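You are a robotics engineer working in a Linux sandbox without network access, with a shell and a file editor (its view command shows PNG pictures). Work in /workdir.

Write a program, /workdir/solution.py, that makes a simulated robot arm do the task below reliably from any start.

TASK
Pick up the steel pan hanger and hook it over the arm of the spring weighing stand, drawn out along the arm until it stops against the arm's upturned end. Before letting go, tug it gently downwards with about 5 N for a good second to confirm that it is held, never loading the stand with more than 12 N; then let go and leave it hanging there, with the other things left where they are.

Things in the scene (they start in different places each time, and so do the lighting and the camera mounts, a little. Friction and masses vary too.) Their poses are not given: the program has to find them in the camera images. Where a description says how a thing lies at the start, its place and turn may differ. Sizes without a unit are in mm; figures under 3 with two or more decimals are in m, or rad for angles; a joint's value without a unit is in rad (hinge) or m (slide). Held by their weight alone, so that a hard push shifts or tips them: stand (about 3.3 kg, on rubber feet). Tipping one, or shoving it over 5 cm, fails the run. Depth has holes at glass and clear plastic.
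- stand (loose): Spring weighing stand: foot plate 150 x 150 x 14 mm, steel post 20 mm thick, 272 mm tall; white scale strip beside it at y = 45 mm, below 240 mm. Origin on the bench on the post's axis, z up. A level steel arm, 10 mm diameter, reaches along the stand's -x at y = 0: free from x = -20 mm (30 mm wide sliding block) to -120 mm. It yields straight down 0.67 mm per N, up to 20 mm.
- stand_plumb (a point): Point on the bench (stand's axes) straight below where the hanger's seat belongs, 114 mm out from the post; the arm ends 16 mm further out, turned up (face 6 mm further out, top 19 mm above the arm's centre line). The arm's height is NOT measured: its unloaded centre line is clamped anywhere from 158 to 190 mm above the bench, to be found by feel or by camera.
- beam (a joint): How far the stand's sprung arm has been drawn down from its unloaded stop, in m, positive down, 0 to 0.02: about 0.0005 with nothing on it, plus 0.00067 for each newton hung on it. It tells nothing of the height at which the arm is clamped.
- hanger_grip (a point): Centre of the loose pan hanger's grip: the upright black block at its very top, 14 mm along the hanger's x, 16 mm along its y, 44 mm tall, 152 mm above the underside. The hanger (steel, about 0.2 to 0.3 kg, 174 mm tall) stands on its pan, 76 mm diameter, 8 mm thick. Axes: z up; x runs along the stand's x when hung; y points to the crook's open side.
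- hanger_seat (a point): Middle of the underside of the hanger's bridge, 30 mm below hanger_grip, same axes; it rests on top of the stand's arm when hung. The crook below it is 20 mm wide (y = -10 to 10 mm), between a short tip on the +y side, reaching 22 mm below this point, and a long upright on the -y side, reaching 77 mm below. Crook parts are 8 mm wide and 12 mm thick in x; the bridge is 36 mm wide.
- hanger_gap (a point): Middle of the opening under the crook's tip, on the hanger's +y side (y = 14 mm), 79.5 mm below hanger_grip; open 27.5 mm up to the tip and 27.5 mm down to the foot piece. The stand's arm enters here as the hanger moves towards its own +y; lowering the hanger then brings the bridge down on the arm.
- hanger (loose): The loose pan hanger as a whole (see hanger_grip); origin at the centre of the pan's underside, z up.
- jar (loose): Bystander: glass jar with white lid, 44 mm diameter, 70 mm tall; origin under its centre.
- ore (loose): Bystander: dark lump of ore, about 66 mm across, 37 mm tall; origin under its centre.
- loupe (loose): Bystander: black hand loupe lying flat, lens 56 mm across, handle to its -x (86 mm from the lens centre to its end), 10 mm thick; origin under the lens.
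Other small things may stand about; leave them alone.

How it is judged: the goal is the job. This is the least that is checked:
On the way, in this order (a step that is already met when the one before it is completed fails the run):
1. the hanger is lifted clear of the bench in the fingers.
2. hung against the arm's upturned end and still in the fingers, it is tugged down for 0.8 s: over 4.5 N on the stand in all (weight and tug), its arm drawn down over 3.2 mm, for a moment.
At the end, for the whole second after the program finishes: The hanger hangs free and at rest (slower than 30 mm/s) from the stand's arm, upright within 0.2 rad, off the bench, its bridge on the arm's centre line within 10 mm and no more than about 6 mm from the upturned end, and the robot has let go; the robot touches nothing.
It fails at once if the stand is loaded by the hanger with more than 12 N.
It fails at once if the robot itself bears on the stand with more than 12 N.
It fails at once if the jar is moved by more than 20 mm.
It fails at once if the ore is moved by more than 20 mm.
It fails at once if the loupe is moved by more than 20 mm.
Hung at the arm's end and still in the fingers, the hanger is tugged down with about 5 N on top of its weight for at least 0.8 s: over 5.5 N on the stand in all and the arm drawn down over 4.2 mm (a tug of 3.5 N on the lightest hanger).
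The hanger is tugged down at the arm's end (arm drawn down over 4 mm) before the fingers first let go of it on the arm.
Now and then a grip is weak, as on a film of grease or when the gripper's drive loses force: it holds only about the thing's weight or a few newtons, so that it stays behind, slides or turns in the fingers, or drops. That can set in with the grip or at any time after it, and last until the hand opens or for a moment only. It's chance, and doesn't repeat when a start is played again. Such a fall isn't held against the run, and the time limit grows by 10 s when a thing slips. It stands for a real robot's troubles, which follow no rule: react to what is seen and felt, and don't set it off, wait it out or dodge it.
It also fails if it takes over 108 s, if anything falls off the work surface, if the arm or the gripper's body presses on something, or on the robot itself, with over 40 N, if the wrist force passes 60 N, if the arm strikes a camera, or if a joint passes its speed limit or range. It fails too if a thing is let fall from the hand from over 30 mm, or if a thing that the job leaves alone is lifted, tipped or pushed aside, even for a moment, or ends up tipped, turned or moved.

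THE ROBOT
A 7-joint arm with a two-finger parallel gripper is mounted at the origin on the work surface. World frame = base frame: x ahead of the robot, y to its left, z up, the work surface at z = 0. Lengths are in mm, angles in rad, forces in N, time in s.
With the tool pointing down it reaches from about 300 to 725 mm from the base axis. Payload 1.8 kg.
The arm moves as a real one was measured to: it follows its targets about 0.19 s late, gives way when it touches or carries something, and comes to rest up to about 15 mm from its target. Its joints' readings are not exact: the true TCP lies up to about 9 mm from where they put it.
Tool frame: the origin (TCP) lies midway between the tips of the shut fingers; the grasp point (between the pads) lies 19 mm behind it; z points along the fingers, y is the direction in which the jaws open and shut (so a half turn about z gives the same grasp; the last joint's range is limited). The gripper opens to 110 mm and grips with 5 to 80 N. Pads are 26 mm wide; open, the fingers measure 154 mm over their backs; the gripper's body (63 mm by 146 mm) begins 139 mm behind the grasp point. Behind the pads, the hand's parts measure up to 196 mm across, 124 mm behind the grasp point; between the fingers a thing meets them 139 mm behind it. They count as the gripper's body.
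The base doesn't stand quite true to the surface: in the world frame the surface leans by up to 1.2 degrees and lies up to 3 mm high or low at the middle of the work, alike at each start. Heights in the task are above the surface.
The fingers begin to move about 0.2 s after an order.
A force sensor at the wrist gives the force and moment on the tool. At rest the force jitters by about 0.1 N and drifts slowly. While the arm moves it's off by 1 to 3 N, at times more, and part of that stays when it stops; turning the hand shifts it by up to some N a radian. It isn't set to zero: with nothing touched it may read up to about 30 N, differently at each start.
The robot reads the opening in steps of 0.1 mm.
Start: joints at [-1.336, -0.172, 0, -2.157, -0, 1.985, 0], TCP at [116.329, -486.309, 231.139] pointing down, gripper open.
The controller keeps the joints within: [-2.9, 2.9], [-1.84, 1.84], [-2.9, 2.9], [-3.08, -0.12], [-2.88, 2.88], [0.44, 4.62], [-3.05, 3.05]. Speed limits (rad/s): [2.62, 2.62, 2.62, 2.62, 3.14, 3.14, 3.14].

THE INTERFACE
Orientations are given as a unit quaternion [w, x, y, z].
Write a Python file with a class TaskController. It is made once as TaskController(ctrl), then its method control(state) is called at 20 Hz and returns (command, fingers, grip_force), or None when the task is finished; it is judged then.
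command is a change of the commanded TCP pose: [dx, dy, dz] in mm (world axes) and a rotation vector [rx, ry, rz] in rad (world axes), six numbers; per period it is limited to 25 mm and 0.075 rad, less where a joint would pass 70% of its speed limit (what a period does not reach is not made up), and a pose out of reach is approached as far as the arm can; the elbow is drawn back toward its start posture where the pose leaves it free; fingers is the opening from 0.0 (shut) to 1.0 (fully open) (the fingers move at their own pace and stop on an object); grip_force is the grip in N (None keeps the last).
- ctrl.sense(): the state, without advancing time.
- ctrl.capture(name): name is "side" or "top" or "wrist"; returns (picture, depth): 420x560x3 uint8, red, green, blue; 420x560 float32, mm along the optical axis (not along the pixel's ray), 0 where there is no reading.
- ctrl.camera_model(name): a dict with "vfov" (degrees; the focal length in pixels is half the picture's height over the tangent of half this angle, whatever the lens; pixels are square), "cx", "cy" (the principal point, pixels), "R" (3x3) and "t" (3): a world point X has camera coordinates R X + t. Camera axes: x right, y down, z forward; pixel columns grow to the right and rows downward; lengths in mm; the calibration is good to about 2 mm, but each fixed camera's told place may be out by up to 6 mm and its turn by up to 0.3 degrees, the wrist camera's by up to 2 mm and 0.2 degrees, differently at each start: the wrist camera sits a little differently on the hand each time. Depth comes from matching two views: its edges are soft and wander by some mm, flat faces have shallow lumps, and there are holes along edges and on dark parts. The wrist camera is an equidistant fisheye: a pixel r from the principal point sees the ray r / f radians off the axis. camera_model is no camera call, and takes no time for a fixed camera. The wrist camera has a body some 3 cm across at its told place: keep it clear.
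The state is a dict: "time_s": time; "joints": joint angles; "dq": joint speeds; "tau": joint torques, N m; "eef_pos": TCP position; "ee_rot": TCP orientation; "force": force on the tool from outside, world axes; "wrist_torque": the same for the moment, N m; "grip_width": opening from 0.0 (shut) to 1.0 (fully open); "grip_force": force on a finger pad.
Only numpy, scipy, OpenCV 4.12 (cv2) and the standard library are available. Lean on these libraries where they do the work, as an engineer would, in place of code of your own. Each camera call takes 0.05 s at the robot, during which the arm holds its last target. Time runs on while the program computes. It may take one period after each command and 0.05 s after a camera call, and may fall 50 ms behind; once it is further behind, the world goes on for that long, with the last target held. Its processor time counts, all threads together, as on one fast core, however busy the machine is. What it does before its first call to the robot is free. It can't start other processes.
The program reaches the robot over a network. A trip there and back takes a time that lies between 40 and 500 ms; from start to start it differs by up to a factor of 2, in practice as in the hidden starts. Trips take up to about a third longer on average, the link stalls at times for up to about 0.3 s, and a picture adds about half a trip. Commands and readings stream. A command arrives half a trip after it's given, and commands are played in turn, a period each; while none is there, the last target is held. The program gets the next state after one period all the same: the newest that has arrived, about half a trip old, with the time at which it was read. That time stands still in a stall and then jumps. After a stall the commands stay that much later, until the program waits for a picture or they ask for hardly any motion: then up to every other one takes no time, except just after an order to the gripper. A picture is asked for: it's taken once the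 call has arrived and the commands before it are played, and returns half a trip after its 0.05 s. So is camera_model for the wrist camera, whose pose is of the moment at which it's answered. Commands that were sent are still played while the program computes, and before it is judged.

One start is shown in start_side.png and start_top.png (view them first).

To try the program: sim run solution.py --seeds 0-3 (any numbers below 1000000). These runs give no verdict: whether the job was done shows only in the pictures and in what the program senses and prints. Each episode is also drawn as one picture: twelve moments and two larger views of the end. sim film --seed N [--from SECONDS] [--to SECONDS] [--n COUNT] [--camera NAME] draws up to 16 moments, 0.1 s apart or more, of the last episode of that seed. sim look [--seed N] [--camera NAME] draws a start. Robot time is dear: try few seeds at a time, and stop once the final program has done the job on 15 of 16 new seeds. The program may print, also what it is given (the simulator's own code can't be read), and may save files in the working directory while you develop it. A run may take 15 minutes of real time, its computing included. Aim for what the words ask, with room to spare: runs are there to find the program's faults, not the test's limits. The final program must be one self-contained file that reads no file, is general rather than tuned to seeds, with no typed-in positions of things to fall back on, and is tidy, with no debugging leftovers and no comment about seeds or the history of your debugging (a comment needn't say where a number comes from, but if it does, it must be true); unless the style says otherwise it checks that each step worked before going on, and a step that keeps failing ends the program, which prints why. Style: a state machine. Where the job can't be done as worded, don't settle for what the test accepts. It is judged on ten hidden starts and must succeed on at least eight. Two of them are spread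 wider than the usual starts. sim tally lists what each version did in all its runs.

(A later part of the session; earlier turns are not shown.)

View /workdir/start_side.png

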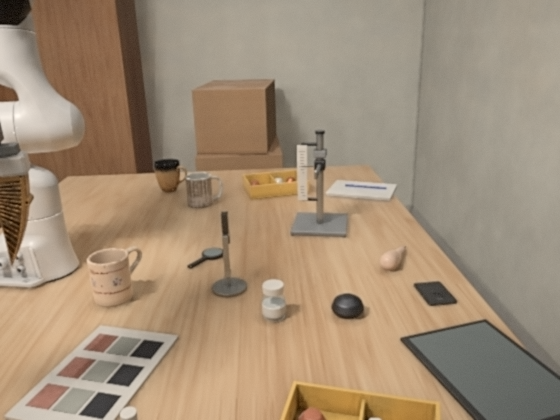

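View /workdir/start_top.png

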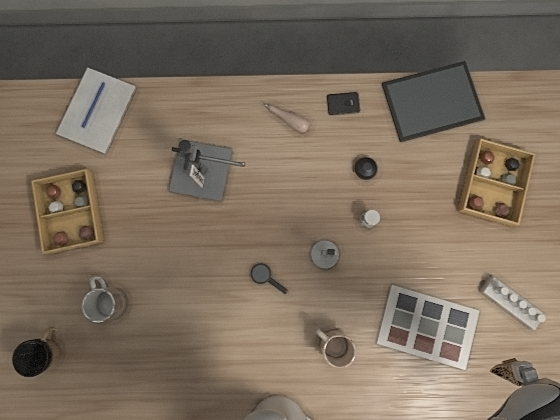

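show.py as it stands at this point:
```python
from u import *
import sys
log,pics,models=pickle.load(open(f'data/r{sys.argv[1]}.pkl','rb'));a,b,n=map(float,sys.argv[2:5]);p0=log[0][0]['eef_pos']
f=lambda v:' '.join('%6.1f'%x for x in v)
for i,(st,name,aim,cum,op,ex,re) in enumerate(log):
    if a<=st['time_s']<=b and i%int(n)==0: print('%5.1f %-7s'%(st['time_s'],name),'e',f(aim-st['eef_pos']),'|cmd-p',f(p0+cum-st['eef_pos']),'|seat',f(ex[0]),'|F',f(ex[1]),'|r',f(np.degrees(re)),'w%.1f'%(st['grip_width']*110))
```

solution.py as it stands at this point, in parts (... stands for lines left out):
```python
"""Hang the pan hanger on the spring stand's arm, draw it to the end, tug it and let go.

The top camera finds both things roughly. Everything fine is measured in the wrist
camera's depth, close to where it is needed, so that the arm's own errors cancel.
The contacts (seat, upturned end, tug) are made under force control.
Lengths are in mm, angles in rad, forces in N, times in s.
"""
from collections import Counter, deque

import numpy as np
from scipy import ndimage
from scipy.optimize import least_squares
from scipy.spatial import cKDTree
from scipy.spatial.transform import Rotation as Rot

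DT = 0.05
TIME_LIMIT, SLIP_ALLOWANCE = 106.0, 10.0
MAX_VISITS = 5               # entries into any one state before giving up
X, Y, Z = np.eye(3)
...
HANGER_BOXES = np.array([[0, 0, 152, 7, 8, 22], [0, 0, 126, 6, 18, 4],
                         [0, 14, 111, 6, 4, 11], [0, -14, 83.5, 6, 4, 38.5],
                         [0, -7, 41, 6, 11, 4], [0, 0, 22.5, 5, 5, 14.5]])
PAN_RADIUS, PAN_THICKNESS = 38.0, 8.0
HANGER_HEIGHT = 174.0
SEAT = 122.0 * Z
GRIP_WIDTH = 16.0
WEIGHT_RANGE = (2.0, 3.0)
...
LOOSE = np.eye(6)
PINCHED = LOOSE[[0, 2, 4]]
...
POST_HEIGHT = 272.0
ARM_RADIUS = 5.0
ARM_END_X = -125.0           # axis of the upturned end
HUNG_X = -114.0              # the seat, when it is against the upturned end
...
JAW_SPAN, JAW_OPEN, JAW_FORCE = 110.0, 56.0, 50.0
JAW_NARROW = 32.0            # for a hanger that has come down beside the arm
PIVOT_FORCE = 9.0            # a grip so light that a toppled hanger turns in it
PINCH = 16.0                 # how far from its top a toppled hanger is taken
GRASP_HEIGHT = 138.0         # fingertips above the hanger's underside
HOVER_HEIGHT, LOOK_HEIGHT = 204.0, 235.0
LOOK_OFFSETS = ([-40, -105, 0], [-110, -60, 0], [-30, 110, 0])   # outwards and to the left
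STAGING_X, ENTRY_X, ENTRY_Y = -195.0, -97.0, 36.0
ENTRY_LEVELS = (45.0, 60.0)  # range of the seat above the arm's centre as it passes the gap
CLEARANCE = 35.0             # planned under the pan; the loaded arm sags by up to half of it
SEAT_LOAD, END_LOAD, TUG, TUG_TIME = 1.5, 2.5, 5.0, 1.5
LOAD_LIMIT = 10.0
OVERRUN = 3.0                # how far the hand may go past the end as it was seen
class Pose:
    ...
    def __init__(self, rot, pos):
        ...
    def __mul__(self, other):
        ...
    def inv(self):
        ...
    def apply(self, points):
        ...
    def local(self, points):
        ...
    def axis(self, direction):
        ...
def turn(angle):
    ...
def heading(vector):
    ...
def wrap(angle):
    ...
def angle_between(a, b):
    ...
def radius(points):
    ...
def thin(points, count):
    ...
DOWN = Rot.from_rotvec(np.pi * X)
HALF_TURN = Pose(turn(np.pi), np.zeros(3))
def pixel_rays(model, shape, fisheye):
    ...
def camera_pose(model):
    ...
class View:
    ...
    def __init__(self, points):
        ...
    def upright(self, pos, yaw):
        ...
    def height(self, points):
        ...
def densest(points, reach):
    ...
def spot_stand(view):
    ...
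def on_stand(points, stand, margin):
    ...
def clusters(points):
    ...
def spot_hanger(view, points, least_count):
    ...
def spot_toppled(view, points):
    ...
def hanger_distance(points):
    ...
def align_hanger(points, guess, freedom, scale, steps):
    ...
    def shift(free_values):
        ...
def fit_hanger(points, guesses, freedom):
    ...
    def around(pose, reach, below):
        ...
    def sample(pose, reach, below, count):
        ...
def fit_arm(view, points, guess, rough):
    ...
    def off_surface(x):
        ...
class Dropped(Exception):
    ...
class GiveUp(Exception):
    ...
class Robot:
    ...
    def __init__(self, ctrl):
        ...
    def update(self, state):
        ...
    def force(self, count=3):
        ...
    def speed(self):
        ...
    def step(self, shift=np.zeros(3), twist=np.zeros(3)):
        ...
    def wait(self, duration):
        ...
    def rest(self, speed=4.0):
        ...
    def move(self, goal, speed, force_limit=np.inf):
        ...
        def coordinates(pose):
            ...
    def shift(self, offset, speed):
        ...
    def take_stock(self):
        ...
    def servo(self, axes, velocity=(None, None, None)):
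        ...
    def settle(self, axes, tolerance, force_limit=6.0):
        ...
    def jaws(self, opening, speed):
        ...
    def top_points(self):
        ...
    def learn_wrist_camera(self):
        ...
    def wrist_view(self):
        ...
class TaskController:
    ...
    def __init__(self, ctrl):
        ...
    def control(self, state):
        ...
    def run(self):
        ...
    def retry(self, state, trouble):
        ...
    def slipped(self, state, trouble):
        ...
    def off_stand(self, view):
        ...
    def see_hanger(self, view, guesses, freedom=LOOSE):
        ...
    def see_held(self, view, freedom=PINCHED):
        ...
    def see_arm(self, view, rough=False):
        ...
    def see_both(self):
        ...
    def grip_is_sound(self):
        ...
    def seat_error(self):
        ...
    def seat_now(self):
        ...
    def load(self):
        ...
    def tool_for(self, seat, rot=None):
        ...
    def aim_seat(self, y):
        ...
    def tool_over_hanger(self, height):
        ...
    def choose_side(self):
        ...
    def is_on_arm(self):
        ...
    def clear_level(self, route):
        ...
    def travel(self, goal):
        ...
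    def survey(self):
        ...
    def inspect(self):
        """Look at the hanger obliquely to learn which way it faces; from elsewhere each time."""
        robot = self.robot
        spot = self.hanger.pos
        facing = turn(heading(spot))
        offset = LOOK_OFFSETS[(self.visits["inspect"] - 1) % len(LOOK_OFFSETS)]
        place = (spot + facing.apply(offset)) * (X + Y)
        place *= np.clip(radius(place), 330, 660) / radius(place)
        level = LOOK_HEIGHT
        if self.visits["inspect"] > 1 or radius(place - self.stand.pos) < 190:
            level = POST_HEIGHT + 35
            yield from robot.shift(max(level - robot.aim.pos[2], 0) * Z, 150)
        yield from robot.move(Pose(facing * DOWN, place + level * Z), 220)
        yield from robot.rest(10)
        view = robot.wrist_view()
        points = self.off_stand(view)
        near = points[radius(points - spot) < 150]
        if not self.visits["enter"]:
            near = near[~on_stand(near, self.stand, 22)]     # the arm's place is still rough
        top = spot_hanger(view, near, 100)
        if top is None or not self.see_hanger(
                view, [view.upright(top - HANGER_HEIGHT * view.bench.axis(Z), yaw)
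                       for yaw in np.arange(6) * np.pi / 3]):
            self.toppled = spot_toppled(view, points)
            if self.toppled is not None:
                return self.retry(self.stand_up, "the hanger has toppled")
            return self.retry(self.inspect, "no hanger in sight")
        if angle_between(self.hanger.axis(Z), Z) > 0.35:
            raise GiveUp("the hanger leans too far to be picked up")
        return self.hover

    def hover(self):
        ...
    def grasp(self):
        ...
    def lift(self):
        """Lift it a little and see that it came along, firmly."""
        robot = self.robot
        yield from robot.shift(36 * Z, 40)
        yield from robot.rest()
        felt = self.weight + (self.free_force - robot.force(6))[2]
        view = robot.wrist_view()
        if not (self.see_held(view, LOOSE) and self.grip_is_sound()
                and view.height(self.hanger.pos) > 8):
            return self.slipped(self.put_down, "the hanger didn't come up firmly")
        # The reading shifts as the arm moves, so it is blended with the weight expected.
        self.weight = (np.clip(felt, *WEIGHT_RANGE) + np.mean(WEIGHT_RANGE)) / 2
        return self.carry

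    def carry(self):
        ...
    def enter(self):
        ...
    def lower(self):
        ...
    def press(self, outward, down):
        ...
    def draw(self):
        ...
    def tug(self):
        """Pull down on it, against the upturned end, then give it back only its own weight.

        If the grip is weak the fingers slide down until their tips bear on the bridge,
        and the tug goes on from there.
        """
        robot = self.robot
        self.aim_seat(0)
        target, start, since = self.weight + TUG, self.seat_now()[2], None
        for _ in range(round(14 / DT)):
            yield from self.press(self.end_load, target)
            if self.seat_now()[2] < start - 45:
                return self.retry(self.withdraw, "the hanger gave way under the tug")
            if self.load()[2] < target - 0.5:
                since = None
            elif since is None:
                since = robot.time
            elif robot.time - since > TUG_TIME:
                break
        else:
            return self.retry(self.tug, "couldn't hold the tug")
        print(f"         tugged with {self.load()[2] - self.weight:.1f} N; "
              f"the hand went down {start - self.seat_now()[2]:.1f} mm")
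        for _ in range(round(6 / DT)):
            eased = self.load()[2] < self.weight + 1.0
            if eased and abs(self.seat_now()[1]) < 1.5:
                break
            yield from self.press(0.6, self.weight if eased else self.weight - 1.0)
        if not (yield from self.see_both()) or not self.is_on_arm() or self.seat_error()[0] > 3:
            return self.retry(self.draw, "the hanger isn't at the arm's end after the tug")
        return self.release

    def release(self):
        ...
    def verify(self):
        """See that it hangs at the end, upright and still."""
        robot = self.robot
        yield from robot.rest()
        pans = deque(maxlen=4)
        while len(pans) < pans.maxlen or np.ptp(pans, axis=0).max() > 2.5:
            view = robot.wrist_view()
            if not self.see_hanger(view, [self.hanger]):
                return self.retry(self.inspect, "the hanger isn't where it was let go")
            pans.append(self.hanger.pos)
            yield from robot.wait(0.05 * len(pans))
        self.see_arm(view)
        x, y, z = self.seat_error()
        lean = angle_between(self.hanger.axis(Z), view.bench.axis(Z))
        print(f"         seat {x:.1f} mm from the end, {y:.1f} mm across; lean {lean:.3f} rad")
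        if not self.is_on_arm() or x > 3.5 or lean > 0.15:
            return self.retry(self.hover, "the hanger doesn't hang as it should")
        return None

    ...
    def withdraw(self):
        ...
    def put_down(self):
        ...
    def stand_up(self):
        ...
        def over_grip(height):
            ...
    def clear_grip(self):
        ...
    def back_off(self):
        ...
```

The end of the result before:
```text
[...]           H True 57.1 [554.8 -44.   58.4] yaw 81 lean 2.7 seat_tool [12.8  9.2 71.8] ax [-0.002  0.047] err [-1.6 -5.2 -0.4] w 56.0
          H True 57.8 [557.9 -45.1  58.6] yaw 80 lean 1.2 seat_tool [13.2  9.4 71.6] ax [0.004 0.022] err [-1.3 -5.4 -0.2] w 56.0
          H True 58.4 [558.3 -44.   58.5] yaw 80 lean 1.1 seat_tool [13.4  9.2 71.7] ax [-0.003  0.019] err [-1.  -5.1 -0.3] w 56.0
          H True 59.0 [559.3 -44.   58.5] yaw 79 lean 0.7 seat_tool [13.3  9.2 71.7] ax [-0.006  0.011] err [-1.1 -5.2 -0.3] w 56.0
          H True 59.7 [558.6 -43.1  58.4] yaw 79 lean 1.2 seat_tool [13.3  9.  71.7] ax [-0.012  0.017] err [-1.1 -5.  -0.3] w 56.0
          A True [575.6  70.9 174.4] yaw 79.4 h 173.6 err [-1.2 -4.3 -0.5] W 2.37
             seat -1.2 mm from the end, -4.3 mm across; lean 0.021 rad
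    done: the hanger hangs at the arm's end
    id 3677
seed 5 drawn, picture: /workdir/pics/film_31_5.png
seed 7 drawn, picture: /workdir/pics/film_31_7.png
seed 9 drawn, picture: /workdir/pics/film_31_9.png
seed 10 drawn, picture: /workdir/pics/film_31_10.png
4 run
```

```bash
cd /workdir; python3 show.py 3677 43 51.5 4; sim film --seed 10 --from 60 --to 61.3 --n 12 --camera wrist
```

```text
 43.2 tug     e   -2.9    0.6   -0.1 |cmd-p   -6.7   -4.0   -8.3 |seat -117.1   -3.0  -15.4 |F   -0.5    1.4    8.6 |r    0.1   -0.0   -0.0 w15.9
 43.4 tug     e   -2.8    0.5   -0.0 |cmd-p   -7.5   -3.3   -7.9 |seat -117.2   -2.9  -15.3 |F   -0.2    1.0    8.4 |r    0.1    0.0   -0.0 w15.9
 43.6 tug     e   -2.5    0.5   -0.0 |cmd-p   -8.1   -2.7   -7.8 |seat -117.2   -2.6  -15.0 |F   -0.1    0.6    8.1 |r    0.1    0.1   -0.0 w15.9
 43.8 tug     e   -2.4    0.4   -0.0 |cmd-p   -8.8   -2.1   -7.0 |seat -117.3   -2.5  -14.8 |F   -0.1    0.4    7.7 |r    0.1    0.2   -0.0 w15.9
 44.0 tug     e   -2.2    0.4   -0.0 |cmd-p   -9.5   -1.6   -5.7 |seat -117.3   -2.3  -14.6 |F   -0.1   -0.1    7.4 |r    0.1    0.3   -0.0 w15.9
 44.2 tug     e   -2.0    0.4   -0.0 |cmd-p  -10.1   -1.0   -4.4 |seat -117.3   -2.2  -14.4 |F   -0.1   -0.3    7.2 |r    0.1    0.3   -0.0 w15.9
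 44.4 tug     e   -1.9    0.4   -0.0 |cmd-p  -10.7   -0.5   -3.4 |seat -117.3   -2.0  -13.8 |F   -0.2   -0.4    6.8 |r    0.1    0.4   -0.0 w15.9
 44.6 tug     e   -1.7    0.3   -0.0 |cmd-p  -11.3   -0.0   -2.5 |seat -117.2   -1.9  -13.2 |F   -0.1   -0.5    6.1 |r    0.1    0.4   -0.1 w15.9
 44.8 tug     e   -1.6    0.3   -0.0 |cmd-p  -11.9    0.4   -1.4 |seat -117.1   -1.8  -12.7 |F   -0.1   -0.7    5.6 |r    0.1    0.5   -0.1 w15.9
 44.9 tug     e   -1.5    0.3   -0.0 |cmd-p  -12.5    0.9   -0.4 |seat -117.0   -1.8  -12.2 |F   -0.3   -0.8    5.1 |r    0.1    0.5   -0.1 w15.9
 45.2 tug     e   -1.5    0.3   -0.0 |cmd-p  -13.3    0.5    0.4 |seat -116.9   -1.7  -11.7 |F   -0.3   -0.7    4.6 |r    0.1    0.6   -0.1 w15.9
 45.4 tug     e   -1.4    0.3   -0.0 |cmd-p  -14.1    0.0    1.1 |seat -116.7   -1.7  -11.2 |F   -0.4   -0.7    4.2 |r    0.1    0.6   -0.1 w15.9
 45.6 tug     e   -1.2    0.2   -0.0 |cmd-p  -14.7   -0.4    1.7 |seat -116.7   -1.5  -10.8 |F   -0.5   -0.7    3.9 |r    0.1    0.7   -0.1 w15.9
 45.8 tug     e   -1.1    0.2   -0.0 |cmd-p  -15.3   -0.7    2.2 |seat -116.7   -1.4  -10.4 |F   -0.3   -0.5    3.5 |r    0.1    0.7   -0.1 w15.9
 46.0 tug     e   -1.1    0.2   -0.2 |cmd-p  -15.6   -0.8    2.3 |seat -116.7   -1.4  -10.1 |F   -0.3   -0.4    3.4 |r    0.1    0.7   -0.1 w15.9
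 46.2 tug     e   -1.0    0.2   -0.5 |cmd-p  -15.5   -0.8    1.9 |seat -116.7   -1.3   -9.7 |F   -0.4   -0.4    3.1 |r    0.1    0.8   -0.1 w15.9
 46.4 tug     e   -0.6    0.2   -0.8 |cmd-p  -15.1   -0.9    1.7 |seat -116.8   -0.9   -9.5 |F   -0.3   -0.4    3.1 |r    0.1    0.7   -0.1 w15.9
 47.1 release e   -0.5    0.2   -0.8 |cmd-p  -15.0   -0.9    1.6 |seat -113.1   -0.8    4.6 |F   -0.3   -0.5    3.0 |r    0.1    0.7   -0.1 w15.9
 47.3 release e   -0.4    0.2   -0.8 |cmd-p  -15.0   -0.9    1.6 |seat -113.1   -0.8    4.6 |F   -0.1   -0.2    2.9 |r    0.1    0.7   -0.1 w15.9
 47.5 release e   -0.4    0.2   -0.8 |cmd-p  -15.0   -0.9    1.7 |seat -113.1   -0.8    4.6 |F   -0.3   -0.3    2.9 |r    0.1    0.7   -0.1 w15.9
 47.7 release e   -0.5    0.2   -0.8 |cmd-p  -15.0   -0.9    1.6 |seat -113.1   -0.8    4.6 |F   -0.2   -0.4    2.9 |r    0.1    0.7   -0.1 w15.9
 47.9 release e   -0.4    0.2   -0.8 |cmd-p  -15.0   -0.9    1.7 |seat -113.1   -0.8    4.6 |F   -0.2   -0.4    3.1 |r    0.1    0.7   -0.1 w15.9
 48.0 release e   -0.3    0.1   -0.9 |cmd-p  -14.9   -0.9    1.6 |seat -113.1   -0.7    4.6 |F   -0.3   -0.2    3.4 |r    0.1    0.7   -0.1 w16.4
 48.3 release e   -0.2    0.1   -1.3 |cmd-p  -14.7   -0.9    1.2 |seat -113.1   -0.6    5.0 |F   -0.3   -0.3    3.2 |r    0.1    0.7   -0.1 w17.9
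 48.5 release e    0.2    0.1   -1.2 |cmd-p  -14.3   -0.9    1.3 |seat -113.2   -0.2    5.0 |F   -0.1    0.0    3.3 |r    0.1    0.6   -0.1 w18.7
 48.7 release e    0.4    0.1   -1.2 |cmd-p  -14.1   -1.0    1.3 |seat -113.2    0.0    5.0 |F   -0.2    0.1    3.3 |r    0.1    0.6   -0.1 w19.8
 48.9 release e    0.7    0.1   -1.1 |cmd-p  -13.8   -1.0    1.4 |seat -113.2    0.3    4.9 |F   -0.3    0.2    3.4 |r    0.1    0.6   -0.1 w21.0
 49.1 release e    1.1    0.0   -1.1 |cmd-p  -13.5   -1.0    1.4 |seat -113.3    0.7    4.9 |F   -0.1    0.2    3.4 |r    0.1    0.5   -0.1 w22.2
 49.3 release e    1.1    0.0   -1.1 |cmd-p  -13.4   -1.0    1.3 |seat -113.3    0.7    4.9 |F   -0.2    0.2    3.3 |r    0.1    0.5   -0.1 w26.3
 49.5 release e    2.2   -0.1   -0.5 |cmd-p  -12.3   -1.1    2.0 |seat -113.4    1.8    4.3 |F    0.0    0.4    3.1 |r    0.1    0.4   -0.1 w39.9
 49.7 release e    2.9   -0.1    1.4 |cmd-p  -11.6   -1.2    3.9 |seat -113.4    2.6    3.6 |F   -0.3    0.1    2.5 |r    0.1    0.3   -0.1 w55.1
 49.9 release e    2.9   -0.1   10.7 |cmd-p  -11.6   -1.2   13.2 |seat -113.4    2.6    3.6 |F   -0.2   -0.1    2.6 |r    0.1    0.3   -0.1 w56.0
 50.1 release e    2.9   -0.1   26.5 |cmd-p  -11.6   -1.2   29.0 |seat -113.5    2.6    3.6 |F   -0.1    0.1    2.5 |r    0.1    0.3   -0.1 w56.0
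 50.3 release e    3.0   -0.1   43.7 |cmd-p  -11.5   -1.2   46.2 |seat -113.5    2.6    4.1 |F   -0.1    0.1    2.3 |r    0.1    0.3   -0.1 w56.0
 50.5 release e    5.9   -0.4   51.9 |cmd-p   -8.6   -1.4   54.3 |seat -113.9    5.5   10.6 |F    0.1    0.5    2.0 |r    0.1    0.2   -0.1 w56.0
 50.7 release e    7.7   -0.4   41.8 |cmd-p   -6.8   -1.4   44.3 |seat -114.4    7.0   27.8 |F    0.1    0.6    2.5 |r    0.1    0.2   -0.1 w56.0
 50.9 verify  e    7.8   -0.2   22.7 |cmd-p   -6.7   -1.3   25.2 |seat -114.8    6.7   47.2 |F   -0.0   -0.0    2.6 |r    0.1    0.3   -0.0 w56.0
 51.1 verify  e    7.6   -0.1    8.1 |cmd-p   -6.9   -1.1   10.6 |seat -115.0    6.2   61.7 |F   -0.3    0.3    2.9 |r    0.1    0.5    0.0 w56.0
 51.3 verify  e    7.0   -0.0    2.1 |cmd-p   -7.5   -1.0    4.6 |seat -115.1    5.4   67.7 |F   -0.3    0.1    2.8 |r    0.1    0.5    0.0 w56.0
 51.5 verify  e    7.1   -0.0    1.9 |cmd-p   -7.4   -1.0    4.3 |seat -115.1    5.5   68.0 |F   -0.2    0.3    2.6 |r    0.1    0.5    0.0 w56.0
picture: /workdir/pics/part_2_10.png
```

```bash
cd /workdir; python3 - <<'E'
exec(open('ed.py').read())
between("        for _ in range(round(6 / DT)):\n            eased","        if not (yield from self.see_both()) or not self.is_on_arm() or",'''        # Fingertips left bearing on the bridge would set it swinging as they open.
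        for _ in range(round(6 / DT)):
            if self.load()[2] < self.weight - 0.3 and abs(self.seat_now()[1]) < 1.5:
                break
            yield from self.press(0.6, self.weight - 0.9)
''')
rep("then give it back only its own weight.","then ease off again.")
between("        pans = deque(maxlen=4)","            view = robot.wrist_view()\n            if not self.see_hanger(view, [self.hanger])",'''        pans, pauses = deque(maxlen=5), cycle((0.05, 0.2, 0.35))    # out of step with any swing
        while len(pans) < pans.maxlen or np.ptp(pans, axis=0).max() > 3.0:
''')
rep("robot.wait(0.05 * len(pans))","robot.wait(next(pauses))")
rep("from collections import Counter, deque\n","from collections import Counter, deque\nfrom itertools import cycle\n")
save()
E
cat solution.py tail.py fault.py > devf.py; sim run devf.py --seeds 10,12 > o.txt; grep -v 'A True' o.txt | cut -c1-170 ; sed -n '/^class TaskController/,$p' solution.py
```

```text
seed 10: ran (55.31 s, 0.55 s of it while the program computed)
  peaks (forces smoothed over 0.04 s; joint_speed as a share of its limit): {'wrist_N': 6.15, 'joint_speed': 0.38}
  printed:
      0.0 s  survey
      0.0 s  inspect
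          H True 4.3 [ 499.7 -207.3   -1.1] yaw -21 lean 0.2 seat_tool [ 43.6 -95.8 113.5] ax [-0.004 -0.012] err [-174.6   43.9  -54.6] w 56.0
      4.3 s  hover
          H True 6.9 [ 500.3 -206.8    1.2] yaw -19 lean 0.7 seat_tool [ 7.3  5.2 80. ] ax [ 0.   -0.01] err [-174.9   42.5  -52.3] w 56.0
      6.9 s  grasp
     13.0 s  lift
          H True 15.1 [ 503.2 -209.3   30.3] yaw -18 lean 0.8 seat_tool [ 0.2 -1.1 17.5] ax [ 0.002 -0.004] err [-174.8   41.7  -23.2] w 13.7
     15.1 s  carry
          H True 19.4 [ 584.4 -125.2  106.5] yaw 85 lean 1.6 seat_tool [ 0.3 -1.1 17.4] ax [ 0.002 -0.004] err [-86.7 -30.9  51.9] w 13.7
     19.4 s  enter
          H True 24.1 [555.8 -25.3  96.5] yaw 79 lean 1.7 seat_tool [ 0.5 -1.1 17.5] ax [-0.009 -0.004] err [18.  -1.2 38.2] w 13.7
     24.1 s  lower
          H True 29.6 [559.1 -25.8  59. ] yaw 80 lean 0.6 seat_tool [ 0.6 -1.1 17.6] ax [-0.013 -0.004] err [18.2 -0.6 -1.8] w 13.7
     29.6 s  draw
          H True 35.3 [556.4 -38.7  58.9] yaw 80 lean 1.9 seat_tool [ 9.4 -1.2 20. ] ax [-0.036 -0.004] err [ 2.5 -0.1 -0.7] w 15.9
     35.3 s  tug
             tugged with 5.9 N; the hand went down 16.2 mm
          H True 46.2 [555.1 -42.5  59.2] yaw 80 lean 0.2 seat_tool [12.6 -1.3 10.1] ax [-0.001 -0.004] err [0.2 1.2 0. ] w 15.9
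     46.2 s  release
     50.0 s  verify
          H True 51.2 [555.7 -44.3  58.6] yaw 83 lean 0.2 seat_tool [12.8  4.1 76.7] ax [-0.004 -0.001] err [-1.8 -0.1 -0.9] w 56.0
          H True 51.7 [557.  -45.5  58.8] yaw 81 lean 0.7 seat_tool [12.8  4.6 76.6] ax [ 0.004 -0.01 ] err [-1.7 -0.5 -0.8] w 56.0
          H True 52.4 [556.4 -46.   58.9] yaw 81 lean 0.7 seat_tool [12.5  4.2 76.5] ax [ 0.006 -0.01 ] err [-2.  -0.2 -0.7] w 56.0
          H True 53.1 [556.7 -45.1  58.7] yaw 80 lean 0.7 seat_tool [13.   4.2 76.7] ax [ 0.003 -0.011] err [-1.5 -0.2 -0.8] w 56.0
          H True 53.6 [556.3 -45.9  58.8] yaw 82 lean 0.7 seat_tool [12.6  4.2 76.6] ax [ 0.006 -0.009] err [-2.  -0.1 -0.7] w 56.0
             seat -2.0 mm from the end, 0.9 mm across; lean 0.012 rad
    done: the hanger hangs at the arm's end
    id 3677
seed 12: ran (32.26 s, 0.28 s of it while the program computed)
  peaks (forces smoothed over 0.04 s; joint_speed as a share of its limit): {'wrist_N': 3.88, 'joint_speed': 0.35}
  printed:
      0.0 s  survey
      0.0 s  inspect
          H True 4.5 [ 615.2 -304.     2.5] yaw -149 lean 0.6 seat_tool [ 45.2 -95.3 109. ] ax [ 0.005 -0.   ] err [-341.5 -145.3  -47.9] w 56.0
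      4.5 s  hover
          H True 7.1 [ 614.6 -305.2    4.9] yaw -152 lean 0.5 seat_tool [ 3.2  1.5 78.9] ax [ 0.008 -0.003] err [-340.9 -145.8  -45.6] w 56.0
      7.1 s  grasp
     13.1 s  lift
          H True 15.0 [ 621.5 -304.1   32.8] yaw -152 lean 1.0 seat_tool [ 3.6  0.2 17. ] ax [-0.009  0.007] err [-339.1 -149.7  -17.6] w 13.6
     15.0 s  carry
             the hanger slipped out of the fingers
     18.3 s  back_off
     20.7 s  inspect
             no hanger in sight
     23.9 s  inspect
             no hanger in sight
     26.3 s  inspect
             no hanger in sight
     28.7 s  inspect
             no hanger in sight
    stopped: 'inspect' keeps failing: no hanger in sight
    id 2035
seed 10 drawn, picture: /workdir/pics/film_33_10.png
seed 12 drawn, picture: /workdir/pics/film_33_12.png
2 run
class TaskController:
    """A state machine: each state is a generator of commands that returns the next state."""

    def __init__(self, ctrl):
        self.robot = Robot(ctrl)
        self.machine = self.run()
        self.stand = None        # the stand's axes, with the origin on the arm's centre line
        self.scans = []          # the top camera's points, picture by picture
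        self.clutter = None      # points of the other things, z above the bench
        self.hanger = None       # the hanger's pose when last seen
        self.home = None         # where it last stood on the bench
        self.held = None         # its pose in the tool's axes
        self.first_held = None   # the same when the fingers closed
        self.side = 1            # -1 if it is held, and so is hung, turned by a half turn
        self.weight = np.mean(WEIGHT_RANGE)
        self.free_force = None   # the force reading with the hanger hanging from the hand
        self.end_load = None     # how hard it is kept against the upturned end in the tug
        self.toppled = None      # where it lies, if it has fallen over
        self.visits = Counter()
        self.deadline = TIME_LIMIT
        self.trouble = None      # what last went wrong

    def control(self, state):
        self.robot.update(state)
        command = next(self.machine, None)
        if command is None:
            return None
        if self.robot.time > self.deadline:
            print(f"stopped: out of time (last trouble: {self.trouble})")
            return None
        return command, self.robot.opening / JAW_SPAN, self.robot.grip

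    def run(self):
        state = self.survey
        try:
            while state is not None:
                self.visits[state.__name__] += 1
                if self.visits[state.__name__] > MAX_VISITS:
                    raise GiveUp(f"'{state.__name__}' keeps failing: {self.trouble}")
                print(f"{self.robot.time:5.1f} s  {state.__name__}")
                try:
                    state = yield from state()
                except Dropped:
                    state = self.slipped(self.back_off, "the hanger slipped out of the fingers")
            print("done: the hanger hangs at the arm's end")
        except GiveUp as reason:
            print(f"stopped: {reason}")

    def retry(self, state, trouble):
        self.trouble = trouble
        print(f"         {trouble}")
        return state

    def slipped(self, state, trouble):
        self.deadline = TIME_LIMIT + SLIP_ALLOWANCE
        return self.retry(state, trouble)

    # ---- measuring

    def off_stand(self, view):
        """The view's points above the bench that are not the stand's."""
        points = view.points[view.height(view.points) > 4]
        x, y, z = self.stand.local(points).T
        arm = (x < 0) & (x > -134) & (np.hypot(y, z) < ARM_RADIUS + 3)
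        end = (np.hypot(x - ARM_END_X, y) < ARM_RADIUS + 2) & (z > -8) & (z < 22)
        plate = (np.maximum(np.abs(x), np.abs(y)) < 78) & (view.height(points) < 17)
        return points[~(arm | end | plate | (np.hypot(x, y) < 55))]

    def see_hanger(self, view, guesses, freedom=LOOSE):
        pose = fit_hanger(self.off_stand(view), guesses, freedom)
        if pose is not None:
            self.hanger = pose
        return pose is not None

    def see_held(self, view, freedom=PINCHED):
        """Measure how the hanger sits in the fingers, allowing for it having slid down."""
        guess = self.robot.tool * self.held
        guesses = [Pose(guess.rot, guess.apply(-slide * Z)) for slide in (0, 18)]
        if not self.see_hanger(view, guesses, freedom):
            return False
        self.held = self.robot.tool.inv() * self.hanger
        return True

    def see_arm(self, view, rough=False):
        points = view.points[view.height(view.points) > 120]
        local = self.hanger.local(points)
        on_hanger = (np.abs(local[:, 0]) < 14) & (np.abs(local[:, 1]) < 26)
        stand = fit_arm(view, points[~on_hanger], self.stand, rough)
        if stand is not None:
            self.stand = stand
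        return stand is not None

    def see_both(self):
        yield from self.robot.rest()
        view = self.robot.wrist_view()
        return self.see_held(view) and self.see_arm(view)

    def grip_is_sound(self):
        """Has the hanger kept its place in the fingers? Lenient if there's no time to regrip."""
        slide = (self.held.pos - self.first_held.pos)[2]
        lean = angle_between(self.held.axis(Z), -Z)
        if self.robot.time > self.deadline - 60:
            return slide < 22 and lean < 0.2
        return slide < 6 and lean < 0.09

    def seat_error(self):
        """The seat as last seen, from its place at the arm's end, in the stand's axes."""
        return self.stand.local(self.hanger.apply(SEAT)) - [HUNG_X, 0, ARM_RADIUS]

    def seat_now(self):
        return self.stand.local((self.robot.tool * self.held).apply(SEAT))

    def load(self):
        """The force of the stand on the hanger, in the stand's axes."""
        return self.stand.rot.inv().apply(self.robot.force() - self.free_force)

    # ---- planning

    def tool_for(self, seat, rot=None):
        """The tool pose that holds the hanger's seat at `seat` in the stand's axes."""
        if rot is None:
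            rot = self.stand.rot * turn(0 if self.side > 0 else np.pi) * self.held.rot.inv()
        return Pose(rot, self.stand.apply(seat) - rot.apply(self.held.apply(SEAT)))

    def aim_seat(self, y):
        """Aim the seat at `y` across the arm, leaving the rest of the aim as it is."""
        aim = self.robot.aim
        x, _, z = self.stand.local((aim * self.held).apply(SEAT))
        self.robot.aim = self.tool_for([x, y, z], aim.rot)

    def tool_over_hanger(self, height):
        rot = self.hanger.rot * turn(0 if self.side > 0 else np.pi) * DOWN
        return Pose(rot, self.hanger.apply(height * Z))

    def choose_side(self):
        """Have the camera end up on the post's side, and the last joint well within its range."""
        facing = self.hanger.axis(X)
        if self.is_on_arm():
            self.side = 1 if facing @ self.stand.axis(X) > 0 else -1
        else:
            self.side = 1 if -2.0 < wrap(heading(facing) - heading(self.hanger.pos)) < 2.5 else -1

    def is_on_arm(self):
        x, y, z = self.seat_error()
        return -8 < x < 95 and abs(y) < 9 and abs(z) < 7

    def clear_level(self, route):
        """The lowest TCP height at which the pan clears the clutter all along `route`."""
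        track = np.vstack([np.linspace(a, b, 40) for a, b in zip(route, route[1:])])
        below = cKDTree(track[:, :2]).query(self.clutter[:, :2])[0] < PAN_RADIUS + 28
        return self.clutter[below, 2].max(initial=0) + CLEARANCE + self.held.pos[2]

    def travel(self, goal):
        """Carry the hanger to above the tool pose `goal`, round the arm and over the clutter."""
        robot = self.robot
        route = [robot.aim.pos, goal.pos]
        for index, end in ((1, robot.aim.pos), (-1, goal.pos)):
            x, y, z = self.stand.local(end)
            if x > STAGING_X + 25:
                route.insert(index, self.stand.apply([STAGING_X, y, z]))
        level = max(self.clear_level(route), robot.aim.pos[2], goal.pos[2])
        yield from robot.shift((level - robot.aim.pos[2]) * Z, 90)
        yield from robot.wait(0.2)
        for point in route[1:-1]:
            yield from robot.move(Pose(robot.aim.rot, [*point[:2], level]), 100)
        yield from robot.move(Pose(goal.rot, [*goal.pos[:2], level]), 130)

    # ---- states

    def survey(self):
        """Find the stand, the hanger and whatever stands in the way, from above."""
        robot = self.robot
        robot.opening = JAW_OPEN
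        yield from robot.step()
        # Thin parts come and go in the depth, so several pictures are pooled.
        self.scans += [robot.top_points() for _ in range(3)]
        view = View(np.vstack(self.scans))
        stand = spot_stand(view)
        if stand is None:
            return self.retry(self.survey, "the top camera shows no stand")
        others = view.points[~on_stand(view.points, stand, 14)]
        top = spot_hanger(view, others, 12)
        if top is None:
            return self.retry(self.survey, "the top camera shows no hanger")
        self.stand = Pose(stand.rot, stand.apply(174 * Z))
        self.hanger = view.upright(top - HANGER_HEIGHT * Z, 0)
        others = view.bench.local(others[radius(others - top) > 55])
        self.clutter = others[(others[:, 2] > 20) & (others[:, 2] < 125)]
        robot.learn_wrist_camera()
        return self.inspect

    def inspect(self):
        """Look at the hanger obliquely to learn which way it faces; from elsewhere each time."""
        robot = self.robot
        spot = self.hanger.pos
        facing = turn(heading(spot))
        offset = LOOK_OFFSETS[(self.visits["inspect"] - 1) % len(LOOK_OFFSETS)]
        place = (spot + facing.apply(offset)) * (X + Y)
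        place *= np.clip(radius(place), 330, 660) / radius(place)
        level = LOOK_HEIGHT
        if self.visits["inspect"] > 1 or radius(place - self.stand.pos) < 190:
            level = POST_HEIGHT + 35
            yield from robot.shift(max(level - robot.aim.pos[2], 0) * Z, 150)
        yield from robot.move(Pose(facing * DOWN, place + level * Z), 220)
        yield from robot.rest(10)
        view = robot.wrist_view()
        points = self.off_stand(view)
        near = points[radius(points - spot) < 150]
        if not self.visits["enter"]:
            near = near[~on_stand(near, self.stand, 22)]     # the arm's place is still rough
        top = spot_hanger(view, near, 100)
        if top is None or not self.see_hanger(
                view, [view.upright(top - HANGER_HEIGHT * view.bench.axis(Z), yaw)
                       for yaw in np.arange(6) * np.pi / 3]):
            self.toppled = spot_toppled(view, points)
            if self.toppled is not None:
                return self.retry(self.stand_up, "the hanger has toppled")
            return self.retry(self.inspect, "no hanger in sight")
        if angle_between(self.hanger.axis(Z), Z) > 0.35:
            raise GiveUp("the hanger leans too far to be picked up")
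        return self.hover

    def hover(self):
        """Go over the grip and measure the hanger face on."""
        robot = self.robot
        self.choose_side()
        before = self.hanger
        yield from robot.move(self.tool_over_hanger(HOVER_HEIGHT), 130)
        yield from robot.rest(8)
        if not self.see_hanger(robot.wrist_view(), [before, before * HALF_TURN]):
            return self.retry(self.inspect, "the hanger isn't under the hand")
        if angle_between(self.hanger.axis(X), before.axis(X)) > 0.3:
            return self.retry(self.hover, "the hanger faces another way than it seemed to")
        return self.grasp

    def grasp(self):
        robot = self.robot
        goal = self.tool_over_hanger(GRASP_HEIGHT)
        x, y, _ = self.stand.local(goal.pos)
        if x > -150 and 12 < abs(y) < 70:
            robot.opening = JAW_NARROW
        robot.take_stock()
        if not ((yield from robot.move(goal, 45, 6.0))
                and (yield from robot.settle(goal.rot, [2.5, 1.5, 2.5]))):
            return self.retry(self.back_off, "the hand didn't get to the grip")
        empty = robot.force(6)
        yield from robot.jaws(26, 150)
        yield from robot.jaws(8, 30)
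        robot.opening = 0.0
        yield from robot.wait(0.8)
        if not GRIP_WIDTH - 6 < robot.width < GRIP_WIDTH + 4:
            return self.retry(self.back_off, f"the fingers closed to {robot.width:.1f} mm")
        robot.holding = True
        # The pads have centred it and squared it up.
        self.held = self.first_held = Pose(DOWN * turn(0 if self.side > 0 else np.pi),
                                           robot.tool.local(self.hanger.pos) * (X + Z))
        self.free_force = empty - self.weight * Z
        if self.is_on_arm():
            return self.draw
        self.home = self.hanger
        return self.lift

    def lift(self):
        """Lift it a little and see that it came along, firmly."""
        robot = self.robot
        yield from robot.shift(36 * Z, 40)
        yield from robot.rest()
        felt = self.weight + (self.free_force - robot.force(6))[2]
        view = robot.wrist_view()
        if not (self.see_held(view, LOOSE) and self.grip_is_sound()
                and view.height(self.hanger.pos) > 8):
            return self.slipped(self.put_down, "the hanger didn't come up firmly")
        # The reading shifts as the arm moves, so it is blended with the weight expected.
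        self.weight = (np.clip(felt, *WEIGHT_RANGE) + np.mean(WEIGHT_RANGE)) / 2
        return self.carry

    def carry(self):
        """Bring it to just beyond the arm's end, and measure the arm from there."""
        robot = self.robot
        yield from self.travel(self.tool_for([STAGING_X, -self.side * ENTRY_Y, ENTRY_LEVELS[1]]))
        yield from robot.rest(6)
        view = robot.wrist_view()
        if not self.see_held(view) or not self.grip_is_sound():
            return self.slipped(self.put_down, "the hanger has shifted in the fingers")
        if not self.see_arm(view, rough=True):
            return self.retry(self.carry, "the stand's arm isn't in sight")
        return self.enter

    def enter(self):
        """Come alongside the arm, then move across so that it passes through the gap."""
        robot = self.robot
        robot.take_stock()
        low = [self.tool_for([ENTRY_X, y, 0]).pos for y in (-self.side * ENTRY_Y, 0)]
        level = np.clip(self.clear_level(low) - low[0][2], *ENTRY_LEVELS)
        beside = self.tool_for([ENTRY_X, -self.side * ENTRY_Y, level])
        route = [beside]
        if self.clear_level([robot.aim.pos, beside.pos]) > beside.pos[2] + 10:
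            route.insert(0, Pose(beside.rot, [*beside.pos[:2], robot.aim.pos[2]]))
        for goal in route:
            if not (yield from robot.move(goal, 65, 6.0)):
                return self.retry(self.withdraw, "met something beside the arm")
        if not (yield from robot.settle(self.stand.rot, [7, 8, 8])):
            return self.retry(self.withdraw, "didn't get alongside the arm")
        robot.take_stock()
        if not (yield from robot.move(self.tool_for([ENTRY_X, 0, level]), 25, 4.5)):
            return self.retry(self.withdraw, "met something on the way into the gap")
        if not (yield from self.see_both()):
            return self.retry(self.withdraw, "can't see the hanger and the arm at the gap")
        if not 24 < self.seat_error()[2] < 70:
            return self.retry(self.withdraw, "the arm isn't in the gap")
        return self.lower

    def lower(self):
        """Centre the crook over the arm and lower it until the bridge rests there."""
        robot = self.robot
        robot.aim = Pose(robot.aim.rot, robot.tool.pos)
        self.free_force = robot.force(6)
        for _ in range(round(12 / DT)):
            _, y, z = self.seat_now() - ARM_RADIUS * Z
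            if self.load()[2] > SEAT_LOAD or z < -30:
                break
            # Until the tip is past the arm, keep the arm nearer the upright, and wait if it isn't.
            passing = z > 18
            self.aim_seat(self.side * 1.5 if passing else 0)
            pace = 0 if passing and z < 34 and self.side * y < -3 else np.clip(z, 5, 13)
            yield from robot.servo(self.stand.rot, (None, None, -pace))
        if not (yield from self.see_both()) or not self.is_on_arm():
            return self.retry(self.withdraw, "the bridge didn't come down on the arm")
        return self.draw

    def press(self, outward, down):
        """One period of pressing on the upturned end and on the arm with the given forces."""
        load = self.load()
        along, _, up = np.clip((load - [outward, 0, down]) * [2.2, 0, 1.7], -7, 7)
        up += np.clip(2.0 * (load[2] - down), -0.8, 0.8)    # to get through the joints' friction
        if self.seat_now()[0] < HUNG_X - OVERRUN:
            along = max(along, 2.0)      # a weak grip must not be drawn off the hanger
        if np.linalg.norm(load) > LOAD_LIMIT:
            along, _, up = 20 * load / np.linalg.norm(load)
        yield from self.robot.servo(self.stand.rot, (along, None, up))

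    def draw(self):
        """Slide the bridge out along the arm until the upturned end stops it."""
        self.aim_seat(0)
        before, blocked = self.held.apply(SEAT), 0
        for _ in range(round(10 / DT)):
            left = self.seat_now()[0] - HUNG_X
            yield from self.press(END_LOAD + (2.0 if left > 6 else 0.8), SEAT_LOAD)
            blocked = blocked + 1 if self.load()[0] > END_LOAD and self.robot.speed() < 2 else 0
            if blocked >= 3 or left < -OVERRUN:
                break
        if not (yield from self.see_both()):
            return self.retry(self.draw, "can't see the hanger on the arm")
        if not self.is_on_arm():
            return self.retry(self.withdraw, "the hanger isn't on the arm")
        if self.seat_error()[0] > 6:
            return self.retry(self.draw, "the hanger stopped short of the arm's end")
        # The touch places the end more exactly than the camera did.
        self.stand.pos = self.stand.apply(self.seat_error()[0] * X)
        # In a weak grip the stop shows as the hanger staying behind the hand.
        stayed = abs(self.held.apply(SEAT)[0] - before[0]) > 2
        if not blocked and not stayed:
            return self.retry(self.draw, "felt no stop at the arm's end")
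        self.end_load = 0.6 if stayed else END_LOAD - 0.5
        return self.tug

    def tug(self):
        """Pull down on it, against the upturned end, then ease off again.

        If the grip is weak the fingers slide down until their tips bear on the bridge,
        and the tug goes on from there.
        """
        robot = self.robot
        self.aim_seat(0)
        target, start, since = self.weight + TUG, self.seat_now()[2], None
        for _ in range(round(14 / DT)):
            yield from self.press(self.end_load, target)
            if self.seat_now()[2] < start - 45:
                return self.retry(self.withdraw, "the hanger gave way under the tug")
            if self.load()[2] < target - 0.5:
                since = None
            elif since is None:
                since = robot.time
            elif robot.time - since > TUG_TIME:
                break
        else:
            return self.retry(self.tug, "couldn't hold the tug")
        print(f"         tugged with {self.load()[2] - self.weight:.1f} N; "
              f"the hand went down {start - self.seat_now()[2]:.1f} mm")
        # Fingertips left bearing on the bridge would set it swinging as they open.
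        for _ in range(round(6 / DT)):
            if self.load()[2] < self.weight - 0.3 and abs(self.seat_now()[1]) < 1.5:
                break
            yield from self.press(0.6, self.weight - 0.9)
        if not (yield from self.see_both()) or not self.is_on_arm() or self.seat_error()[0] > 3:
            return self.retry(self.draw, "the hanger isn't at the arm's end after the tug")
        return self.release

    def release(self):
        """Open slowly, so that the hanger finds its balance without swinging, and rise."""
        robot = self.robot
        robot.holding = False
        robot.opening = GRIP_WIDTH - 3
        yield from robot.jaws(GRIP_WIDTH + 7, 6)
        yield from robot.jaws(JAW_OPEN, 80)
        yield from robot.wait(0.5)
        if robot.width < GRIP_WIDTH + 10:
            yield from robot.wait(1.0)
        yield from robot.shift((HOVER_HEIGHT - GRASP_HEIGHT) * Z, 60)
        return self.verify

    def verify(self):
        """See that it hangs at the end, upright and still."""
        robot = self.robot
        yield from robot.rest()
        pans, pauses = deque(maxlen=5), cycle((0.05, 0.2, 0.35))    # out of step with any swing
        while len(pans) < pans.maxlen or np.ptp(pans, axis=0).max() > 3.0:
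            view = robot.wrist_view()
            if not self.see_hanger(view, [self.hanger]):
                return self.retry(self.inspect, "the hanger isn't where it was let go")
            pans.append(self.hanger.pos)
            yield from robot.wait(next(pauses))
        self.see_arm(view)
        x, y, z = self.seat_error()
        lean = angle_between(self.hanger.axis(Z), view.bench.axis(Z))
        print(f"         seat {x:.1f} mm from the end, {y:.1f} mm across; lean {lean:.3f} rad")
        if not self.is_on_arm() or x > 3.5 or lean > 0.15:
            return self.retry(self.hover, "the hanger doesn't hang as it should")
        return None

    # ---- recovery states

    def withdraw(self):
        """Lift the crook off the arm and back out through the gap."""
        robot = self.robot
        yield from robot.rest()
        self.see_held(robot.wrist_view())
        robot.take_stock()
        x, y, _ = self.seat_now()
        level = np.mean(ENTRY_LEVELS)
        for seat in ([x + 4, y, level], [x + 4, -self.side * (ENTRY_Y + 4), level]):
            if not (yield from robot.move(self.tool_for(seat, robot.aim.rot), 25, 9.0)):
                raise GiveUp("the hanger is caught on the stand")
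            yield from robot.settle(self.stand.rot, [6, 6, 6])
        return self.carry

    def put_down(self):
        """Stand the hanger where it came from, to grip it afresh."""
        robot = self.robot
        rot = self.home.rot * self.held.rot.inv()
        goal = Pose(rot, self.home.apply(22 * Z) - rot.apply(self.held.pos))
        if radius(robot.aim.pos - goal.pos) > 30:
            yield from self.travel(goal)
            yield from robot.move(goal, 60)
            yield from robot.rest(8)
        base = robot.force(6)
        for _ in range(round(8 / DT)):
            clearance = self.home.local((robot.tool * self.held).pos)[2]
            if (robot.force() - base)[2] > self.weight + 1.0 or clearance < -2:
                break
            yield from robot.servo(self.home.rot, (None, None, -12))
        else:
            raise GiveUp("the hanger didn't come down on the bench")
        self.hanger = self.home
        yield from self.clear_grip()
        return self.hover

    def stand_up(self):
        """Pinch the toppled hanger's grip lightly and swing it up over the rim of its pan."""
        robot = self.robot

        def over_grip(height):
            outward = self.toppled.axis(X) @ self.toppled.pos > 0
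            return self.toppled * Pose(turn(0 if outward else np.pi) * DOWN, [PINCH, 0, height])

        if not 300 < radius(self.toppled.pos) < 740:
            raise GiveUp("the toppled hanger lies out of reach")
        swept = [[x, y, 0] for x in range(-20, 220, 10) for y in range(-90, 91, 10)
                 if x < 130 or abs(y) < 40]
        if on_stand(self.toppled.apply(swept), self.stand, 5).any():
            raise GiveUp("the toppled hanger lies too near the stand for the hand")
        yield from robot.move(over_grip(robot.aim.pos[2]), 180)
        yield from robot.move(over_grip(130), 150)
        yield from robot.rest(8)
        view = robot.wrist_view()
        self.toppled = spot_toppled(view, self.off_stand(view)) or self.toppled
        robot.opening = JAW_NARROW + 10
        robot.take_stock()
        if not ((yield from robot.move(over_grip(14), 70, 8.0))
                and (yield from robot.settle(self.toppled.rot, [3, 3, 5]))):
            return self.retry(self.back_off, "the hand didn't get to the toppled hanger")
        base = robot.force(6)
        for _ in range(round(4 / DT)):
            if (robot.force() - base)[2] > 2 or self.toppled.local(robot.tool.pos)[2] < 4:
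                break
            yield from robot.servo(self.toppled.rot, (None, None, -7))
        robot.grip = PIVOT_FORCE
        yield from robot.jaws(0, 45)
        yield from robot.wait(0.5)
        if robot.width > GRIP_WIDTH / 2:
            reach = np.hypot(HANGER_HEIGHT - PINCH, PAN_RADIUS)
            angles = np.linspace(0.05, np.arccos(-PAN_RADIUS / reach), 90)
            arc = reach * np.c_[-np.cos(angles), 0 * angles, np.sin(angles)]
            for shift in self.toppled.axis(np.diff(arc, axis=0)):
                robot.aim = Pose(robot.aim.rot, robot.aim.pos + shift)
                yield from robot.step(shift)
            yield from robot.rest()
        self.hanger = view.upright(self.toppled.apply((HANGER_HEIGHT + PAN_RADIUS) * X), 0)
        return self.back_off

    def clear_grip(self):
        robot = self.robot
        robot.holding = False
        robot.opening = max(robot.width - 3, 0)
        yield from robot.jaws(GRIP_WIDTH + 8, 25)
        yield from robot.jaws(JAW_OPEN, 150)
        yield from robot.wait(0.4)
        robot.grip = JAW_FORCE
        robot.take_stock()
        rise = self.hanger.apply(HOVER_HEIGHT * Z)[2] - robot.aim.pos[2]
        yield from robot.shift(max(rise, 10) * Z, 70)

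    def back_off(self):
        """Open the empty hand and rise clear, to look for the hanger anew."""
        if self.robot.holding:
            self.hanger = self.robot.tool * self.held
        yield from self.clear_grip()
        return self.inspect
```

View /workdir/pics/film_33_12.png

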